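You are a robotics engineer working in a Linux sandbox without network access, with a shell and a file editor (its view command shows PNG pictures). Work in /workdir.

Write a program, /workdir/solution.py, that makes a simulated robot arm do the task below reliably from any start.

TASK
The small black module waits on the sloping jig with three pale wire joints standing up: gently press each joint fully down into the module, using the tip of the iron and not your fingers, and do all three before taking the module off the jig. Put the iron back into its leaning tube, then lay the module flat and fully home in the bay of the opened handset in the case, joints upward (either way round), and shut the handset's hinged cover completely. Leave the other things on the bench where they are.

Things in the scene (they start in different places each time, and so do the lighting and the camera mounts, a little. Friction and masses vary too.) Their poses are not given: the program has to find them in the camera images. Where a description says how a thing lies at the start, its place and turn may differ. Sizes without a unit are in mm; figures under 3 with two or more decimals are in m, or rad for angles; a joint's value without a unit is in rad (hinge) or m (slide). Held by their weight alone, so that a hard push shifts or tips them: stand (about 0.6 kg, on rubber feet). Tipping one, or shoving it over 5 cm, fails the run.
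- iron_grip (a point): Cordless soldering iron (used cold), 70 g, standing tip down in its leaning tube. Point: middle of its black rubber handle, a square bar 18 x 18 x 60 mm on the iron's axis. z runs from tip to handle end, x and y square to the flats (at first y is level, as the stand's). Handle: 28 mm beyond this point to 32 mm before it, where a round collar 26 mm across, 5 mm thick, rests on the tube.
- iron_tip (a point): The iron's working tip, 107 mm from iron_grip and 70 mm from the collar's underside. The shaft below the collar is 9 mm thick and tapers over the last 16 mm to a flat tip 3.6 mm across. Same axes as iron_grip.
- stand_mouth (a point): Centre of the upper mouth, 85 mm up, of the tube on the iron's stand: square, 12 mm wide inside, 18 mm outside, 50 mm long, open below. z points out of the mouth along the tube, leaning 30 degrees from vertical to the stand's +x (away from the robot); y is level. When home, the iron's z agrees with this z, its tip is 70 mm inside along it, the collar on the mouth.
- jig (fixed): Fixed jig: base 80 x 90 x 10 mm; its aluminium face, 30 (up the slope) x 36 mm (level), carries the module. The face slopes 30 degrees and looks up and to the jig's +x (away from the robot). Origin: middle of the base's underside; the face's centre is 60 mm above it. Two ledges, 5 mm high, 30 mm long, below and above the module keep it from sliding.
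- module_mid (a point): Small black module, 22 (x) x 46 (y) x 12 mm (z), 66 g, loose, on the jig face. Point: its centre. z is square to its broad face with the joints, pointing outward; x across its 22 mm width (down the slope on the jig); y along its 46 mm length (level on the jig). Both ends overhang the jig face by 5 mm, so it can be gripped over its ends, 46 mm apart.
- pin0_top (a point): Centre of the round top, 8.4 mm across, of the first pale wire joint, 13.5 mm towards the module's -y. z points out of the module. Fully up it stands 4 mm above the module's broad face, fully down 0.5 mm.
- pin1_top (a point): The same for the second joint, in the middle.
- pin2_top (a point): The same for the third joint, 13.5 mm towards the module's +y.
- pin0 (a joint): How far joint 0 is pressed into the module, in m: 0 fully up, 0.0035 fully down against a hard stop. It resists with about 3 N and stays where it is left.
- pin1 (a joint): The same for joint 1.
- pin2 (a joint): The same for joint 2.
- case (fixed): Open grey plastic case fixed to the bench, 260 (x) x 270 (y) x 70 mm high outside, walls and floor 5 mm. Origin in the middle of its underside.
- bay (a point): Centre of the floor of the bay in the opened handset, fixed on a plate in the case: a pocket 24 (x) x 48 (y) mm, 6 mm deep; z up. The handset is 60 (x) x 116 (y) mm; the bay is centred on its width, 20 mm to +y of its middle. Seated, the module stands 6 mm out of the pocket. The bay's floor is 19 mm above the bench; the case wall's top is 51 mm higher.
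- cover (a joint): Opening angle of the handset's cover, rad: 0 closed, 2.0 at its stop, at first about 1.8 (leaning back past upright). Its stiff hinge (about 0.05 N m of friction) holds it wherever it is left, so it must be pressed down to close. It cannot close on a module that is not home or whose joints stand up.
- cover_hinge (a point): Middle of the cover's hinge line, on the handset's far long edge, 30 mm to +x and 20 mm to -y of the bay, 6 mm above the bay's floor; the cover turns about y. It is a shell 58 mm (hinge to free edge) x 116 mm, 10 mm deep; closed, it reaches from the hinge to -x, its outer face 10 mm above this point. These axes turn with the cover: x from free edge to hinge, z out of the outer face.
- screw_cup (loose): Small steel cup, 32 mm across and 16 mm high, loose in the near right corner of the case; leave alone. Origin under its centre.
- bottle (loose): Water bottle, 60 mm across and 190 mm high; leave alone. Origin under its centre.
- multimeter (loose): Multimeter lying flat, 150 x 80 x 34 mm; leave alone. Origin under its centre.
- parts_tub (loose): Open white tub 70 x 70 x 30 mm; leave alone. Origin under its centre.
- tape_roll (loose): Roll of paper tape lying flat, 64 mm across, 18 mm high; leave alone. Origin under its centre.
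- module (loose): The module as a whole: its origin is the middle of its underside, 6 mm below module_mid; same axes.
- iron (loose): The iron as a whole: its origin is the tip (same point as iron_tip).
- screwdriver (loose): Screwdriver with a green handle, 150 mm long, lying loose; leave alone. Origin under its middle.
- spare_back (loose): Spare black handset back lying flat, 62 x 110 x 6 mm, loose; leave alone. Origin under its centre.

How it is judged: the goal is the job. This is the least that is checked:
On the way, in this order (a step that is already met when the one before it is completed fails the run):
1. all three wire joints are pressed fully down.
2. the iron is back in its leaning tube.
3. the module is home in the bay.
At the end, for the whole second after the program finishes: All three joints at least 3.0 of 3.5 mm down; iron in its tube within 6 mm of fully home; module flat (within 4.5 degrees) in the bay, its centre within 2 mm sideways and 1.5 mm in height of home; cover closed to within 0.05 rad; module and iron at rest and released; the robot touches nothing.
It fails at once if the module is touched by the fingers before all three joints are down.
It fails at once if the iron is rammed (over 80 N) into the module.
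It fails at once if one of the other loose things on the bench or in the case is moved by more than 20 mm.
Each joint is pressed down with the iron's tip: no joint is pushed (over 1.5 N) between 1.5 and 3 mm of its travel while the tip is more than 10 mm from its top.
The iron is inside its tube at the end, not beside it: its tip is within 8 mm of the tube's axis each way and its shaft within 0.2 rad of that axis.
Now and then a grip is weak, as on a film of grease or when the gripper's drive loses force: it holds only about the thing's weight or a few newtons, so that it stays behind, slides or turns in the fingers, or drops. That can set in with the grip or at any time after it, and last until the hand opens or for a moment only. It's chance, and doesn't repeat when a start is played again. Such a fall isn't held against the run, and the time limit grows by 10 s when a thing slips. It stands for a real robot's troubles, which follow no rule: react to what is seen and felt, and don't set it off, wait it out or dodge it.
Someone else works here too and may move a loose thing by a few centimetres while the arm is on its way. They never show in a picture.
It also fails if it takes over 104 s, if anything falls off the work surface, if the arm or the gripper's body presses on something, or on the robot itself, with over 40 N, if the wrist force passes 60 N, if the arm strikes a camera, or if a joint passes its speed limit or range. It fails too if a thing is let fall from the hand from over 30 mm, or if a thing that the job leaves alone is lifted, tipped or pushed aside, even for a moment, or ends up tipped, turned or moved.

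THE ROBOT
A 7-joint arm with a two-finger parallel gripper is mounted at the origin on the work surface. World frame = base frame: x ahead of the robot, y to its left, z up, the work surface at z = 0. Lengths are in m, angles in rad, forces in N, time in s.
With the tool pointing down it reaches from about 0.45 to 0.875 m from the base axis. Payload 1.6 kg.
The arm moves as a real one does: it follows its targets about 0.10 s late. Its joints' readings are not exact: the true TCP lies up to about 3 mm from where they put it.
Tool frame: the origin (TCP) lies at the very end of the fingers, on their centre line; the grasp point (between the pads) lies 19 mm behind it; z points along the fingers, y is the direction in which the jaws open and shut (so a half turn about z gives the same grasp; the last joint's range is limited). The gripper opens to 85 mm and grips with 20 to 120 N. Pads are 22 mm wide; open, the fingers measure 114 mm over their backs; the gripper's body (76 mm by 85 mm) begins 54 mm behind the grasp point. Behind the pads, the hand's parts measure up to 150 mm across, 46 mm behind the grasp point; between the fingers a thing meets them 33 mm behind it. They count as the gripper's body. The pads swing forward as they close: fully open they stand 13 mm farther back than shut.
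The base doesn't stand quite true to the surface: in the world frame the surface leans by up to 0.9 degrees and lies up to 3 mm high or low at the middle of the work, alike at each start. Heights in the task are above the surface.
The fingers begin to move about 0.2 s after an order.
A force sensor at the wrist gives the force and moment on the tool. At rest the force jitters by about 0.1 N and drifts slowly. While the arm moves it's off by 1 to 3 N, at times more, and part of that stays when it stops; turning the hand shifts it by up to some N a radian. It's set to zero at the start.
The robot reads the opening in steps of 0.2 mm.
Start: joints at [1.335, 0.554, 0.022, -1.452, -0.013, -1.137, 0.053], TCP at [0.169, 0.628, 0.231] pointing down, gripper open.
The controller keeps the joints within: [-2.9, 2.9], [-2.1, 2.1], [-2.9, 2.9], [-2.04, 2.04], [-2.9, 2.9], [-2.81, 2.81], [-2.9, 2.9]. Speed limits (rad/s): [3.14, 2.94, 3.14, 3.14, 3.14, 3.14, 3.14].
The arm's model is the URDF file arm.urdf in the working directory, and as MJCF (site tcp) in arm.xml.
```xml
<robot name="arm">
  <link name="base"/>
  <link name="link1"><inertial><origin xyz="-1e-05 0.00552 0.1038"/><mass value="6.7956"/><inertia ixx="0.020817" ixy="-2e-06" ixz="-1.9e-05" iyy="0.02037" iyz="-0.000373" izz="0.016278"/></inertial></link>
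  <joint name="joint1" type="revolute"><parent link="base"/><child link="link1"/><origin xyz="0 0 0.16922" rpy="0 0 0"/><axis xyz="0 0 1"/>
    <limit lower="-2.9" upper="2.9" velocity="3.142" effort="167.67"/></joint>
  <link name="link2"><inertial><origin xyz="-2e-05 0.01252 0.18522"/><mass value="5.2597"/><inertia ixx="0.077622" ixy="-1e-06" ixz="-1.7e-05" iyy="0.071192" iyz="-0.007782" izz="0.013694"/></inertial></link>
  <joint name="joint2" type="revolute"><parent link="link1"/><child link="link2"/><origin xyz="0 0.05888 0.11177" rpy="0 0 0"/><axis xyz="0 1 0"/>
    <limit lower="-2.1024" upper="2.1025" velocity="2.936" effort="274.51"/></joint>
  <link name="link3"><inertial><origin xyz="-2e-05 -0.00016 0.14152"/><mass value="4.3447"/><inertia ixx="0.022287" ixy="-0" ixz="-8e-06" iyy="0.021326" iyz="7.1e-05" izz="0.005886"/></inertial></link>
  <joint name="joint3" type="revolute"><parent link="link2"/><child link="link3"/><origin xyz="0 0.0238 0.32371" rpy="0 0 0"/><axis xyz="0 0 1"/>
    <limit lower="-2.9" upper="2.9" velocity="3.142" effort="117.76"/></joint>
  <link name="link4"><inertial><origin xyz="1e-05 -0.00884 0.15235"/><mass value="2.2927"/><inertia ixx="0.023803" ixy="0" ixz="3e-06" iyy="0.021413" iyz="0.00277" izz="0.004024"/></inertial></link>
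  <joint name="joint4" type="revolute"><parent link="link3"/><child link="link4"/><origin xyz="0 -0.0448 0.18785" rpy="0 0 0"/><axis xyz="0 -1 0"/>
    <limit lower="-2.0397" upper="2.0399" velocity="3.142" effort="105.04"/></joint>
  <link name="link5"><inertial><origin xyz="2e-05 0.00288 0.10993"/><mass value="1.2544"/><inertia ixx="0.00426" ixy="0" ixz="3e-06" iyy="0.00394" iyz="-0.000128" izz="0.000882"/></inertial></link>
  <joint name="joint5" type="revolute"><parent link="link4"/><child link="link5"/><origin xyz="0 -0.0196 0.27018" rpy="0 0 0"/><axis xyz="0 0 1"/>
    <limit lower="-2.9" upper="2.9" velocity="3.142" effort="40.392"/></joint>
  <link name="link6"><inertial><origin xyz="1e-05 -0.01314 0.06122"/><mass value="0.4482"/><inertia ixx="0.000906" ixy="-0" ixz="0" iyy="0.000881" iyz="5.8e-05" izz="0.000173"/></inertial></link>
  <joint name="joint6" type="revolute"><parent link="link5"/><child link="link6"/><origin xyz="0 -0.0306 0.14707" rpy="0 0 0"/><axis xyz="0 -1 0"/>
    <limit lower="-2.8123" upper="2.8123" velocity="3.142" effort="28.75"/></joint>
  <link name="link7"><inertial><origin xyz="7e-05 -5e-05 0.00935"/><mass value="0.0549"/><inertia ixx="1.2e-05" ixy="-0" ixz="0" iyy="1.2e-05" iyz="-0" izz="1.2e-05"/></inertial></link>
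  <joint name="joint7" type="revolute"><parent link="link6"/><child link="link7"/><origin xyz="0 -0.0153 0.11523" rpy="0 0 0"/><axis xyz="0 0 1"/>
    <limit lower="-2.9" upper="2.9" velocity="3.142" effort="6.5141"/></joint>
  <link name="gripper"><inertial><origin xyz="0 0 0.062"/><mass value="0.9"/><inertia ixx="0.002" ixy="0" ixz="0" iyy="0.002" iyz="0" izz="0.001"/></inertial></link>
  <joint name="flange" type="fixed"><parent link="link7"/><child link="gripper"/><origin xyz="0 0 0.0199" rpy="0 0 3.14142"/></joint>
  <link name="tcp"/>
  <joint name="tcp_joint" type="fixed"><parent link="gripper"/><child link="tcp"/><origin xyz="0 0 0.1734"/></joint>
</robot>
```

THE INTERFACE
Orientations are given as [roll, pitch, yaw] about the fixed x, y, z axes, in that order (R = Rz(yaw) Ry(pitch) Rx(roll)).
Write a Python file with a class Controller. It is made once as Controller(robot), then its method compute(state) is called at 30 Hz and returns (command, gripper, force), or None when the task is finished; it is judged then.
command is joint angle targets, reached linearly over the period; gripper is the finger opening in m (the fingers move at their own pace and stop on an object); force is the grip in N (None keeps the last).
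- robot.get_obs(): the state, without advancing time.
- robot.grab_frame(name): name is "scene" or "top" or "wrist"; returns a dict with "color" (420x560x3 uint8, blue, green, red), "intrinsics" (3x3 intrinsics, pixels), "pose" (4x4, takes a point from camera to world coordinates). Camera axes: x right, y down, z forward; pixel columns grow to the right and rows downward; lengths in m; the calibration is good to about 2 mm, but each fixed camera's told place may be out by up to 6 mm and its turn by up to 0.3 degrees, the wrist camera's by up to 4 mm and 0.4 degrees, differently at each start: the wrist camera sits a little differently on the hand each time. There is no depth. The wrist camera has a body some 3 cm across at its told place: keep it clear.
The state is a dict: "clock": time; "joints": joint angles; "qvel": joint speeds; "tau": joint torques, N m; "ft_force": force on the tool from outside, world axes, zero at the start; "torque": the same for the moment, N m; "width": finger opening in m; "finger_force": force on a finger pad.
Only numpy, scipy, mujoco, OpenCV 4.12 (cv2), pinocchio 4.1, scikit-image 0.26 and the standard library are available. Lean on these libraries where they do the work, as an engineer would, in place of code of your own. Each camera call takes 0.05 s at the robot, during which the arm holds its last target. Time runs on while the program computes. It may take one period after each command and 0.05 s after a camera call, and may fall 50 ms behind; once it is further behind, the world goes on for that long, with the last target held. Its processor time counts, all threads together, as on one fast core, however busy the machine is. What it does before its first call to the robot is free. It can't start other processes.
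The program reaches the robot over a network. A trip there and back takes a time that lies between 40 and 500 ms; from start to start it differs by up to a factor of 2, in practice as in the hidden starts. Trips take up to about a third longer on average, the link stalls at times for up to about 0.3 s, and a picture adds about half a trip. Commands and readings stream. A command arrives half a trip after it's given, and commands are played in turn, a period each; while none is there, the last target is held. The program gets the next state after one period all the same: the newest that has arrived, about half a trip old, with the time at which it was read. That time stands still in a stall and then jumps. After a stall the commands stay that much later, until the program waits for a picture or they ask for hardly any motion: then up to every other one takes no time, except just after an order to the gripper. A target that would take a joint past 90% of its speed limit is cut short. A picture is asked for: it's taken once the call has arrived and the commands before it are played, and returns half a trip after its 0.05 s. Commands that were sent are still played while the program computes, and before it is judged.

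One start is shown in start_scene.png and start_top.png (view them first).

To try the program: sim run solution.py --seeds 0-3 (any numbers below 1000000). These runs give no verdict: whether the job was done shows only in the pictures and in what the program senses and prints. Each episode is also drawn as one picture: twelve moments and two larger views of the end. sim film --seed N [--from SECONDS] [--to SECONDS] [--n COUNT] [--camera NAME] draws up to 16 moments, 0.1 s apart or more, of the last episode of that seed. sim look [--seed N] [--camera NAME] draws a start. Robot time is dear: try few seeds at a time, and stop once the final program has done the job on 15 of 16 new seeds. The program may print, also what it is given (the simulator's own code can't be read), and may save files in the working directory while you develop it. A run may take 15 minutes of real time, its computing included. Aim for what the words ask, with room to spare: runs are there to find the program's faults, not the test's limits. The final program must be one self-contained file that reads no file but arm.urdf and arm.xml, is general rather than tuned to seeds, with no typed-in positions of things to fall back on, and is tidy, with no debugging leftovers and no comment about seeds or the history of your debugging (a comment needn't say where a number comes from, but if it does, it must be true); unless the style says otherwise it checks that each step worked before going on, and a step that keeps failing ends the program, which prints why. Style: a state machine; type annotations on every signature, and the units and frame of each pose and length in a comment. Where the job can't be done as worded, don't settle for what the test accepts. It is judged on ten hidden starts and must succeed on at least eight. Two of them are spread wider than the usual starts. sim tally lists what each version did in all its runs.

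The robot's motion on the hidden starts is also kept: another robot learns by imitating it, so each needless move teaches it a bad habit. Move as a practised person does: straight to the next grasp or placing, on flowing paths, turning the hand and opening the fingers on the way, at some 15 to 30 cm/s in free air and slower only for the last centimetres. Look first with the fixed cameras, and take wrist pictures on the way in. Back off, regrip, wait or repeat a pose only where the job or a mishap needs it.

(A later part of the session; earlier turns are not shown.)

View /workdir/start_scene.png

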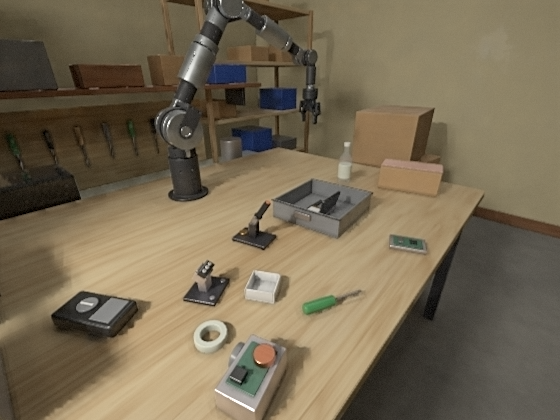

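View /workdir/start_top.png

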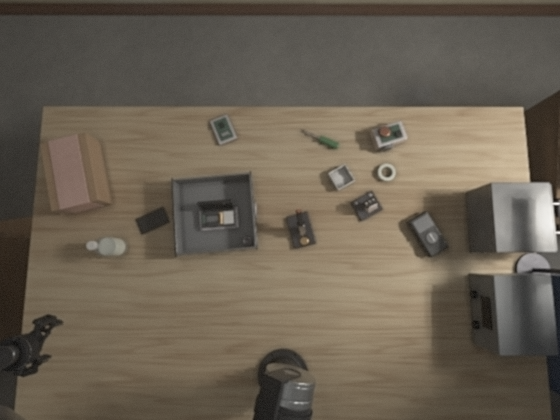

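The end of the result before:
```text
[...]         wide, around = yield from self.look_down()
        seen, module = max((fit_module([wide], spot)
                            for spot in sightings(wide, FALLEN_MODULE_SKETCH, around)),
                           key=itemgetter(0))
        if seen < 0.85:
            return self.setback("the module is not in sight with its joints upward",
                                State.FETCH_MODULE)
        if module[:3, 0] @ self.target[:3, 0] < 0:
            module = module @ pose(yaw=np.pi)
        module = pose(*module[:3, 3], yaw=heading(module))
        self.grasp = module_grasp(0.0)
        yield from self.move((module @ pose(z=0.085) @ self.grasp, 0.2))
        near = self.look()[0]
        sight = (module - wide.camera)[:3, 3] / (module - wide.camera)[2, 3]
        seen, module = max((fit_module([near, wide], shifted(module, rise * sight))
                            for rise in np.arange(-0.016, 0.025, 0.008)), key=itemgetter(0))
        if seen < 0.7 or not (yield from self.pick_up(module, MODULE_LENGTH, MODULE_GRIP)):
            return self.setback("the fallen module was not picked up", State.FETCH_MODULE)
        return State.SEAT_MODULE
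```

```bash
cd /workdir/dev && cat reg.py show.py; export OMP_NUM_THREADS=1 OPENBLAS_NUM_THREADS=1; cat > dv.py <<'E'
import pickle,glob,sys
from lib import *
import lib
np.set_printoptions(precision=1,suppress=True,linewidth=160)
def pr(T): return np.r_[T[:3,3]*1e3,Rotation.from_matrix(T[:3,:3]).as_euler('xyz',degrees=True)].round(1)
for k in range(22):
    try: log,pics,calls=pickle.load(open(f'../data/run_{k}.pkl','rb'))
    except Exception as e: continue
    for i,(n,(im,K,C),a,b,kw,r) in enumerate(calls):
        if n!=sys.argv[1]: continue
        v=View(im.astype(np.float32),K,C)
        h=find_plate(v,a,(120,80,11),.075) if n=='fit_stand' else find_plate(v,a,(80,90,10),.03)
        try: f=getattr(lib,n)(v,a,*b,**kw)
        except TypeError as e: continue
        print(k,i,kw or b[-1], 'prior z %.1f hue z %.1f'%(a[2,3]*1e3,h[2,3]*1e3), None if f is None else ('z %.1f'%(f[0][2,3]*1e3),pr(np.linalg.inv(h)@f[0])))
E
python dv.py fit_stand; python dv.py fit_jig
```

```text
from show import *
import glob,lib,time
from multiprocessing import Pool
name=sys.argv[1]
def job(k):
    rg=np.random.default_rng(k);out=[]
    for j,c in enumerate(rl(k)[2]):
        n,v,a,b,kw,r=c
        if n!=name: continue
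        v=mk(v);R=[];t=time.time()
        for i in range(8):
            u=rg.uniform(-1,1,6)*(i>0)
            if n=='fit_held_iron': g=a@pose(z=.1+u[0]*.012,pitch=u[1]*.1)@pose(u[2]*.004,z=-.1)
            elif n=='fit_module': g=a@pose(*u[:3]*.001)
            else:
                s=.045 if n=='fit_stand' and i>4 else .01
                g=a@pose(u[0]*s,u[1]*s,0,yaw=u[3]*.07);g=pose(*g[:2,3],(.019 if n=='fit_bay' else .002)+u[2]*.003,yaw=heading(g))
            R.append(getattr(lib,n)([v] if n=='fit_module' else v,g,*b,**kw))
        P=[(x[1] if isinstance(x,tuple) else x)@pose(z=.07*(n=='fit_stand')) for x in R if x is not None];P=np.array([p[:3,3] for p in P])*1e3
        d=np.linalg.norm(P-np.median(P,0),axis=1).max() if len(P) else 0
        r0=R[0][1] if n=='fit_module' else R[0]
        out.append((f'{k}.{j}',8-len(P),d,cv2.resize(tile((*c[:5],r0),f'{k}.{j} '),(330,330),interpolation=cv2.INTER_AREA),(time.time()-t)/8))
    return out
K=range(int(sys.argv[2]) if len(sys.argv)>2 else 0,len(glob.glob('../data/run_*')))
O=sum(Pool(4).map(job,K),[])
print(name,len(O),'median spread %.2f time %.2f'%(np.median([o[2] for o in O]),np.median([o[4] for o in O])),[(o[0],o[1],round(float(o[2]),1)) for o in O if o[1] or o[2]>1.5])
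cv2.imwrite(f'../pics/{name}.png',grid([o[3] for o in O[-42:]],7))
from k import *
from lib import *
import sys
def pr(T): return None if T is None else np.r_[T[:3,3]*1e3,Rotation.from_matrix(T[:3,:3]).as_euler('xyz',degrees=True)].round(1)
def rl(k): return pickle.load(open(f'../data/run_{k}.pkl','rb'))
def mk(v): return View(v[0].astype('f'),v[1],v[2])
def tile(c,txt=''):
    n,v,a,b,kw,r=c;v=mk(v);o=[];cc,h,s=(250,215),75,3
    if n=='fit_stand':
        x=r or (a,a@IRON_HOME);o=[placed(x[0],plate(59.5,39.6,(3,11),v.eye(x[0]))),placed(x[1],CAP_OUTLINE) if kw['loaded'] else placed(x[0]@MOUTH,rectangle((-6,6),(-6,6),0,DARK))];cc=(250,190)
    if n=='fit_jig':
        x=r or (a,a@FACE);o=[placed(x[0],plate(39.6,44.6,(1,10),v.eye(x[0]))),placed(x[1],pin_outline(b[1]))];cc=(250,175)
    if n=='fit_held_iron': x=a if r is None else r;o=[placed(x,iron_outline(v.eye(x)))];cc=(235,275)
    if n=='fit_module': x=a if r is None else r;o=[placed(x,pin_outline(PIN_DOWN)),placed(x,rectangle((-11,11),(-23,23),12,DARK))];cc=tuple(v.project(x[:3,3]).astype(int))
    if n=='fit_fallen_iron': o=[placed(r,iron_outline(v.eye(r)))];cc=tuple(np.clip(v.project(carry(r,np.array([0,0,.07]))),0,419).astype(int));h,s=75,3
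    if n=='fit_bay': x=a if r is None else r;o=[placed(x,rectangle((-12,12),(-24,24),6,DARK))];cc=(260,250)
    return over(v,o,cc,h,s,txt+n+(' NONE' if r is None else ''))
def trace_(k,pat,step=2):
    log=rl(k)[0];prev=None
    for i,(w,st,c) in enumerate(log):
        if pat in w:
            if prev is None: T0=fk(c[0]);f0=st['ft_force'];prev=1
            if i%step==0: print(w[-12:],'%.2f'%st['clock'],((np.linalg.inv(T0)@fk(c[0]))[:3,3]*1e3).round(1),((np.linalg.inv(T0)@fk(st['joints']))[:3,3]*1e3).round(1),((st['ft_force']-f0)@T0[:3,:3]).round(1),round(st['width']*1e3,1),round(st['finger_force']))
if __name__=='__main__':
    cv2.imwrite('../pics/a.png',grid([tile(c,k+' ') for k in sys.argv[1:] for c in rl(k)[2] if c[0] not in('fit_mount',)],5))
0 2 {'loaded': True} prior z 0.0 hue z 5.5 ('z 5.6', array([ 2.4,  0.1,  0.1, -0.3,  0.7,  0.1]))
0 4 {'loaded': True} prior z 0.0 hue z 5.6 ('z 5.8', array([ 1.5,  0.1,  0.2, -0.5,  0.9, -0. ]))
0 8 {'loaded': False} prior z 4.7 hue z 5.0 ('z 6.7', array([ 1.7, -0. ,  1.8, -0.2,  0.2, -0.2]))
1 2 {'loaded': True} prior z 0.0 hue z 6.0 ('z 6.2', array([-2.5, -0.5,  0.2, -0.2,  0.4,  0.1]))
1 6 {'loaded': False} prior z 5.2 hue z 4.8 ('z 6.5', array([-0.1, -0.5,  1.7,  0.1, -0.5, -0. ]))
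2 2 {'loaded': True} prior z 0.0 hue z 3.5 ('z 5.0', array([-1.2, -0.4,  1.5, -0.3,  0.4,  0. ]))
2 6 {'loaded': False} prior z 4.7 hue z 2.8 ('z 6.3', array([ 0.8, -0.7,  3.5,  0.3, -0.2, -0.1]))
3 2 {'loaded': True} prior z 0.0 hue z 5.2 ('z 7.5', array([-1.2, -0.8,  2.3, -0.4,  0.8,  0.4]))
3 6 {'loaded': False} prior z 4.9 hue z 4.2 ('z 9.5', array([ 3.7, -0.8,  5.3, -0. ,  0.4,  0.3]))
4 2 {'loaded': True} prior z 0.0 hue z 3.9 ('z 3.0', array([-2.4, -0. , -0.9, -0.3,  0.4, -0. ]))
4 6 {'loaded': False} prior z 4.6 hue z 2.5 ('z 3.9', array([ 0.2, -0.2,  1.5, -0.6, -0.1,  0.4]))
5 2 {'loaded': True} prior z 0.0 hue z 4.2 ('z 4.0', array([-2.1, -0.4, -0.2, -0.4,  0.2, -0.2]))
5 6 {'loaded': False} prior z 3.2 hue z 3.4 ('z 4.5', array([-0.6, -0.5,  1.1,  0.4, -0.3, -0.1]))
6 2 {'loaded': True} prior z 0.0 hue z 2.5 ('z 3.3', array([-1.5, -0.5,  0.9, -0.2,  0.8,  0.1]))
6 6 {'loaded': False} prior z 2.6 hue z 1.5 ('z 3.4', array([ 0.7, -0.5,  1.9,  0.1, -0.4, -0.1]))
7 2 {'loaded': True} prior z 0.0 hue z 3.0 ('z 3.5', array([-1.9, -0.3,  0.4, -0.5,  0.6, -0.1]))
7 6 {'loaded': False} prior z 2.2 hue z 2.8 ('z 4.0', array([-0.5, -0.4,  1.2,  0.1, -0.2, -0.1]))
8 2 {'loaded': True} prior z 0.0 hue z 0.1 ('z 6.2', array([ 6.5, -1.3,  6.2, -0.4,  0.5, -0.5]))
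8 6 {'loaded': False} prior z 5.7 hue z 6.0 ('z 7.0', array([-0.4,  0.4,  0.9,  0.2, -0.4,  0.1]))
9 2 {'loaded': True} prior z 0.0 hue z 5.9 ('z 5.7', array([-2.8, -0.4, -0.2, -0.4,  0.5, -0. ]))
9 6 {'loaded': False} prior z 4.5 hue z 4.4 ('z 6.1', array([-0.3, -0.7,  1.7, -0.1, -0.1, -0.4]))
10 2 {'loaded': True} prior z 0.0 hue z 2.5 ('z 3.0', array([-1.8, -0.3,  0.5, -0.4,  0.3,  0.1]))
11 2 {'loaded': True} prior z 0.0 hue z 6.4 ('z 5.3', array([-3.2,  0. , -1.1, -0.4,  0.5,  0.2]))
11 3 {'loaded': True} prior z 4.9 hue z 6.1 ('z 5.3', array([-2.7,  0.1, -0.9,  0.1,  0.1,  0. ]))
11 11 {'loaded': False} prior z 5.3 hue z 5.8 ('z 6.0', array([-0.5, -0.1,  0.2, -0.3, -0.4, -0.2]))
11 13 {'loaded': True} prior z 5.7 hue z 6.8 ('z 6.0', array([-2.6,  0.1, -0.8,  0.1,  0.2,  0. ]))
11 17 {'loaded': False} prior z 5.7 hue z 6.8 ('z 6.7', array([-1.2, -0. , -0.1, -0.3, -0.6,  0.1]))
12 2 {'loaded': True} prior z 0.0 hue z 6.2 ('z 5.2', array([-2.6,  0.1, -1. , -0.1,  0.1,  0.3]))
12 28 {'loaded': False} prior z 5.0 hue z 2.0 ('z 4.8', array([ 1. , -1.7,  2.8, -0.7, -0.2, -0.3]))
12 30 {'loaded': False} prior z 5.0 hue z 2.8 ('z 5.1', array([ 1. , -1. ,  2.3, -0.7, -0.1, -0.2]))
12 32 {'loaded': True} prior z 5.0 hue z 6.9 None
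12 34 {'loaded': True} prior z 5.0 hue z 7.1 None
12 47 {'loaded': False} prior z 5.0 hue z 4.9 ('z 4.3', array([-0.9, -1. , -0.5, -0.1,  0.4,  0.5]))
12 49 {'loaded': False} prior z 5.0 hue z -1.6 ('z 4.3', array([ 1. ,  4.5,  6. , -0.1,  0.6,  0.4]))
12 51 {'loaded': True} prior z 5.0 hue z 7.0 ('z 5.1', array([-3.1,  0.2, -2. , -0.2, -0.1,  0.2]))
13 2 {'loaded': True} prior z 0.0 hue z 5.1 ('z 6.5', array([ 1.2,  0. ,  1.4, -0.2,  0.9,  0.2]))
14 2 {'loaded': True} prior z 0.0 hue z 2.7 ('z 2.5', array([ 0.5, -0.1, -0.1, -0.2,  0.8, -0. ]))
14 37 {'loaded': False} prior z 2.4 hue z 0.5 ('z 2.3', array([ 1.4, -1. ,  1.9, -0.5, -0.1,  0.4]))
14 39 {'loaded': False} prior z 2.4 hue z 2.4 ('z 2.2', array([ 1.3,  0.5, -0.2, -0.7, -0.1,  0.1]))
14 41 {'loaded': True} prior z 2.5 hue z 1.5 ('z 2.4', array([ 1.4, -0.1,  0.9,  0.1,  0.4,  0.1]))
14 43 {'loaded': True} prior z 2.5 hue z 2.2 ('z 2.4', array([-0.1, -0.1,  0.2,  0.2,  0.3,  0.2]))
15 2 {'loaded': True} prior z 0.0 hue z 2.3 ('z 2.8', array([ 0.4,  0.1,  0.5, -0.2,  0.4,  0.1]))
15 4 {'loaded': True} prior z 0.0 hue z 2.1 ('z 2.3', array([ 0.1,  0. ,  0.2, -0. ,  0.7,  0.4]))
15 10 {'loaded': False} prior z 2.3 hue z 1.9 ('z 3.8', array([ 0.9, -0. ,  1.9, -0.5,  0.6,  0.3]))
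15 12 {'loaded': False} prior z 3.2 hue z 2.7 ('z 3.2', array([-0.1, -0.1,  0.6, -0.8,  0.3,  0. ]))
15 14 {'loaded': False} prior z 2.9 hue z 2.6 ('z 3.2', array([ 0.1, -0.2,  0.6, -0.7,  0.3,  0.3]))
15 16 {'loaded': True} prior z 2.8 hue z 2.6 None
15 18 {'loaded': True} prior z 2.8 hue z 2.0 None
16 2 {'loaded': True} prior z 0.0 hue z 2.0 ('z 2.7', array([ 0.7, -0. ,  0.7, -0.3,  0.5,  0. ]))
16 6 {'loaded': False} prior z 2.4 hue z 2.3 ('z 3.2', array([ 0.1, -0.1,  0.9, -0.3, -0.4,  0.1]))
17 2 {'loaded': True} prior z 0.0 hue z 4.6 ('z 5.9', array([ 1.2,  0. ,  1.4, -0.2,  0.8,  0.1]))
17 6 {'loaded': False} prior z 6.2 hue z 4.2 ('z 6.6', array([ 1.6, -0.1,  2.4,  0.1, -0.1,  0.1]))
18 2 {'loaded': True} prior z 0.0 hue z 1.5 ('z 2.6', array([ 0.8,  0. ,  1. , -0.2,  0.7,  0. ]))
18 6 {'loaded': False} prior z 2.3 hue z 1.9 ('z 3.6', array([ 0.3, -0.1,  1.7, -0. , -0.3,  0.1]))
19 2 {'loaded': True} prior z 0.0 hue z 3.8 ('z 1.7', array([-2.1,  0.1, -2.1, -0.2,  0.7,  0.2]))
19 6 {'loaded': False} prior z 1.7 hue z 3.2 ('z 2.8', array([-0.4, -0. , -0.4, -0.3,  0.1,  0.1]))
20 2 {'loaded': True} prior z 0.0 hue z 4.4 ('z 6.0', array([ 0.3, -0.3,  1.6, -0.5,  0.4, -0.2]))
20 6 {'loaded': False} prior z 6.0 hue z 8.6 ('z 19.9', array([ 9.5,  0.1, 11.4,  1.2,  0. , -0.1]))
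20 8 {'loaded': False} prior z 19.9 hue z 12.9 ('z 7.3', array([-3.8, -0.6, -5.6, -1.1,  0.1,  0.2]))
20 10 {'loaded': True} prior z 7.3 hue z 5.7 ('z 5.0', array([-2.3, -0.1, -0.7, -0.1,  0.3,  0. ]))
21 2 {'loaded': True} prior z 0.0 hue z 6.1 ('z 3.4', array([-2.2, -0.4, -2.8, -0.2,  0.1,  0.2]))
21 6 {'loaded': False} prior z 3.4 hue z 4.7 ('z 5.5', array([-0.4, -0.4,  0.8, -0.1, -0.1, -0.3]))
21 8 {'loaded': True} prior z 5.5 hue z 6.7 ('z 4.7', array([-3.1, -0.2, -2.1, -0.1,  0.2, -0.2]))
21 12 {'loaded': False} prior z 4.7 hue z 5.3 ('z 5.9', array([-0.5, -0.5,  0.6,  0.1, -0.4, -0. ]))
0 6 0.016 prior z 0.0 hue z 5.4 ('z 5.6', array([-0.5, -0. ,  0.2, -0.4,  0.6, -0. ]))
0 9 0.0125 prior z 4.7 hue z 6.0 ('z 4.0', array([-1.8,  0.3, -2. , -0.1,  0.3,  0.2]))
1 4 0.016 prior z 0.0 hue z 2.2 ('z 3.6', array([-1. , -0.4,  1.4,  0.1,  0.2, -0.1]))
1 7 0.0125 prior z 3.3 hue z 4.4 ('z 3.3', array([-3.4,  0. , -1.1,  0.1, -0.1, -0.2]))
2 4 0.016 prior z 0.0 hue z 1.2 ('z 3.2', array([-0.6, -0.6,  2. ,  0.1,  0.1,  0. ]))
2 7 0.0125 prior z 2.6 hue z 3.6 ('z 3.1', array([-0.6, -0. , -0.5, -0. ,  0.1, -0.2]))
3 4 0.016 prior z 0.0 hue z 1.8 ('z 3.0', array([-1.1, -0.5,  1.2,  0.2, -0.2,  0. ]))
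3 7 0.0125 prior z 3.1 hue z 4.9 ('z 3.2', array([-3.3, -0.1, -1.6,  0.1, -0.5,  0.2]))
4 4 0.016 prior z 0.0 hue z 5.7 ('z 5.5', array([-1.8,  0.2, -0.3, -0.1, -0.3,  0.1]))
4 7 0.0125 prior z 4.9 hue z 5.9 ('z 4.9', array([-3. ,  0.3, -1. , -0.1,  0.2,  0.5]))
5 4 0.016 prior z 0.0 hue z 4.0 ('z 5.2', array([-1.5, -0.5,  1.2,  0. , -0.1, -0.1]))
5 7 0.0125 prior z 4.6 hue z 6.3 ('z 4.9', array([-3.9, -0.1, -1.4, -0.1, -0.1,  0.2]))
6 4 0.016 prior z 0.0 hue z 4.1 ('z 4.2', array([-1.1, -0.4,  0.1,  0.2,  0.2, -0.2]))
6 7 0.0125 prior z 3.8 hue z 5.5 ('z 3.8', array([-3.9, -0. , -1.7,  0.2, -0.1,  0.1]))
7 4 0.016 prior z 0.0 hue z 3.8 ('z 4.3', array([-1.7, -0.2,  0.5,  0.3, -0. , -0.1]))
7 7 0.0125 prior z 4.5 hue z 6.1 ('z 5.0', array([-3.3,  0. , -1.1, -0.1, -0.1,  0. ]))
8 4 0.016 prior z 0.0 hue z 1.4 ('z 2.9', array([-0.7,  0.1,  1.5,  0. , -0.4, -0.4]))
8 7 0.0125 prior z 2.9 hue z 4.5 ('z 3.4', array([-1.2,  0.5, -1.1, -0.3, -0.1,  0. ]))
9 4 0.016 prior z 0.0 hue z 2.8 ('z 4.1', array([-1.2, -0.6,  1.3, -0.1,  0.1, -0.1]))
9 7 0.0125 prior z 3.5 hue z 5.2 ('z 3.2', array([-4. , -0.1, -2. , -0. , -0.4,  0. ]))
10 4 0.016 prior z 0.0 hue z 1.3 ('z 3.5', array([-0.8, -0.6,  2.2,  0.2, -0.3,  0.3]))
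11 5 0.016 prior z 0.0 hue z 4.0 ('z 4.6', array([-1.4, -0.1,  0.6, -0.1, -0.4, -0.1]))
11 7 0.016 prior z 4.9 hue z 5.7 ('z 5.2', array([-2. ,  0.1, -0.5,  0. , -0. ,  0.1]))
11 9 0.016 prior z 5.2 hue z 5.8 ('z 4.9', array([-2. ,  0.2, -0.8,  0.1, -0.2, -0. ]))
11 15 0.016 prior z 5.2 hue z 5.7 ('z 4.8', array([-2.2,  0.1, -0.9,  0.1, -0.4,  0.2]))
11 18 0.0125 prior z 5.4 hue z 6.1 ('z 4.5', array([-3.9,  0.2, -1.6, -0.2, -0.5,  0.4]))
11 19 0.0125 prior z 4.7 hue z 6.2 ('z 4.7', array([-4.1,  0.2, -1.5, -0. , -0. ,  0.2]))
12 4 0.016 prior z 0.0 hue z 5.0 ('z 3.3', array([-2.8,  0.1, -1.7,  0.1, -0.2,  0.2]))
12 52 0.0125 prior z 3.3 hue z 4.3 ('z 2.5', array([-3.9,  0.3, -1.9, -0. , -0.4,  0.2]))
13 4 0.016 prior z 0.0 hue z 4.5 ('z 2.9', array([-8.2,  0.7, -1.7,  0.2, -0. , -0.1]))
15 6 0.016 prior z 0.0 hue z 5.3 ('z 5.6', array([-1.2,  0.3,  0.3,  0. , -0.4,  0.1]))
15 8 0.016 prior z 5.4 hue z 6.1 ('z 6.5', array([-0.4,  0.1,  0.4, -0.1,  0.1,  0.2]))
16 4 0.016 prior z 0.0 hue z 5.3 ('z 5.8', array([-0.4,  0.3,  0.5, -0.1, -0.3, -0.1]))
16 7 0.0125 prior z 5.9 hue z 6.4 ('z 5.6', array([-1.1,  0.2, -0.8,  0.1, -0.2,  0.4]))
17 4 0.016 prior z 0.0 hue z 4.7 ('z 3.7', array([-7.8,  0.5, -1. ,  0. , -0.1, -0.4]))
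17 7 0.0125 prior z 5.5 hue z 4.5 ('z 3.7', array([-1.2,  0.2, -0.9, -0.4,  0.2,  0.3]))
17 8 0.0125 prior z 3.5 hue z 5.1 ('z 3.8', array([-2. ,  0.3, -1.4, -0.2,  0.2,  0.4]))
17 9 0.0125 prior z 3.8 hue z 5.0 ('z 3.7', array([-2.3,  0.3, -1.4,  0. , -0.1,  0.5]))
18 4 0.016 prior z 0.0 hue z 0.1 ('z 4.3', array([ 2.1,  1.1,  4.2,  0. , -0.1, -0.5]))
18 7 0.0125 prior z 4.7 hue z 5.6 ('z 4.7', array([-1.6,  0.3, -0.9, -0.2,  0.1, -0. ]))
19 4 0.016 prior z 0.0 hue z 4.2 ('z 3.2', array([-0.5,  0.1, -1. ,  0. , -0.2, -0.2]))
19 7 0.0125 prior z 3.2 hue z 5.2 ('z 2.7', array([-2.4,  0.3, -2.5, -0. ,  0.1,  0. ]))
20 4 0.016 prior z 0.0 hue z 5.1 ('z 5.9', array([-1. ,  0.1,  0.9,  0. ,  0.2,  0.2]))
20 11 0.0125 prior z 5.9 hue z 6.5 ('z 5.2', array([-4.3,  0.4, -1.3, -0.3,  0.4,  0.3]))
20 12 0.0125 prior z 5.2 hue z 6.5 ('z 5.1', array([ 0. ,  0.4, -1.4, -0.1,  0.2,  0.2]))
21 4 0.016 prior z 0.0 hue z 3.5 ('z 2.4', array([-0.4, -0.5, -1.1,  0.1, -0. ,  0.2]))
21 10 0.016 prior z 0.0 hue z 4.0 ('z 2.2', array([-0.5, -0.4, -1.8,  0.1, -0.1,  0.2]))
21 13 0.0125 prior z 2.2 hue z 5.6 ('z 2.8', array([-4.5, -0. , -2.8, -0. ,  0. ,  0.3]))
```

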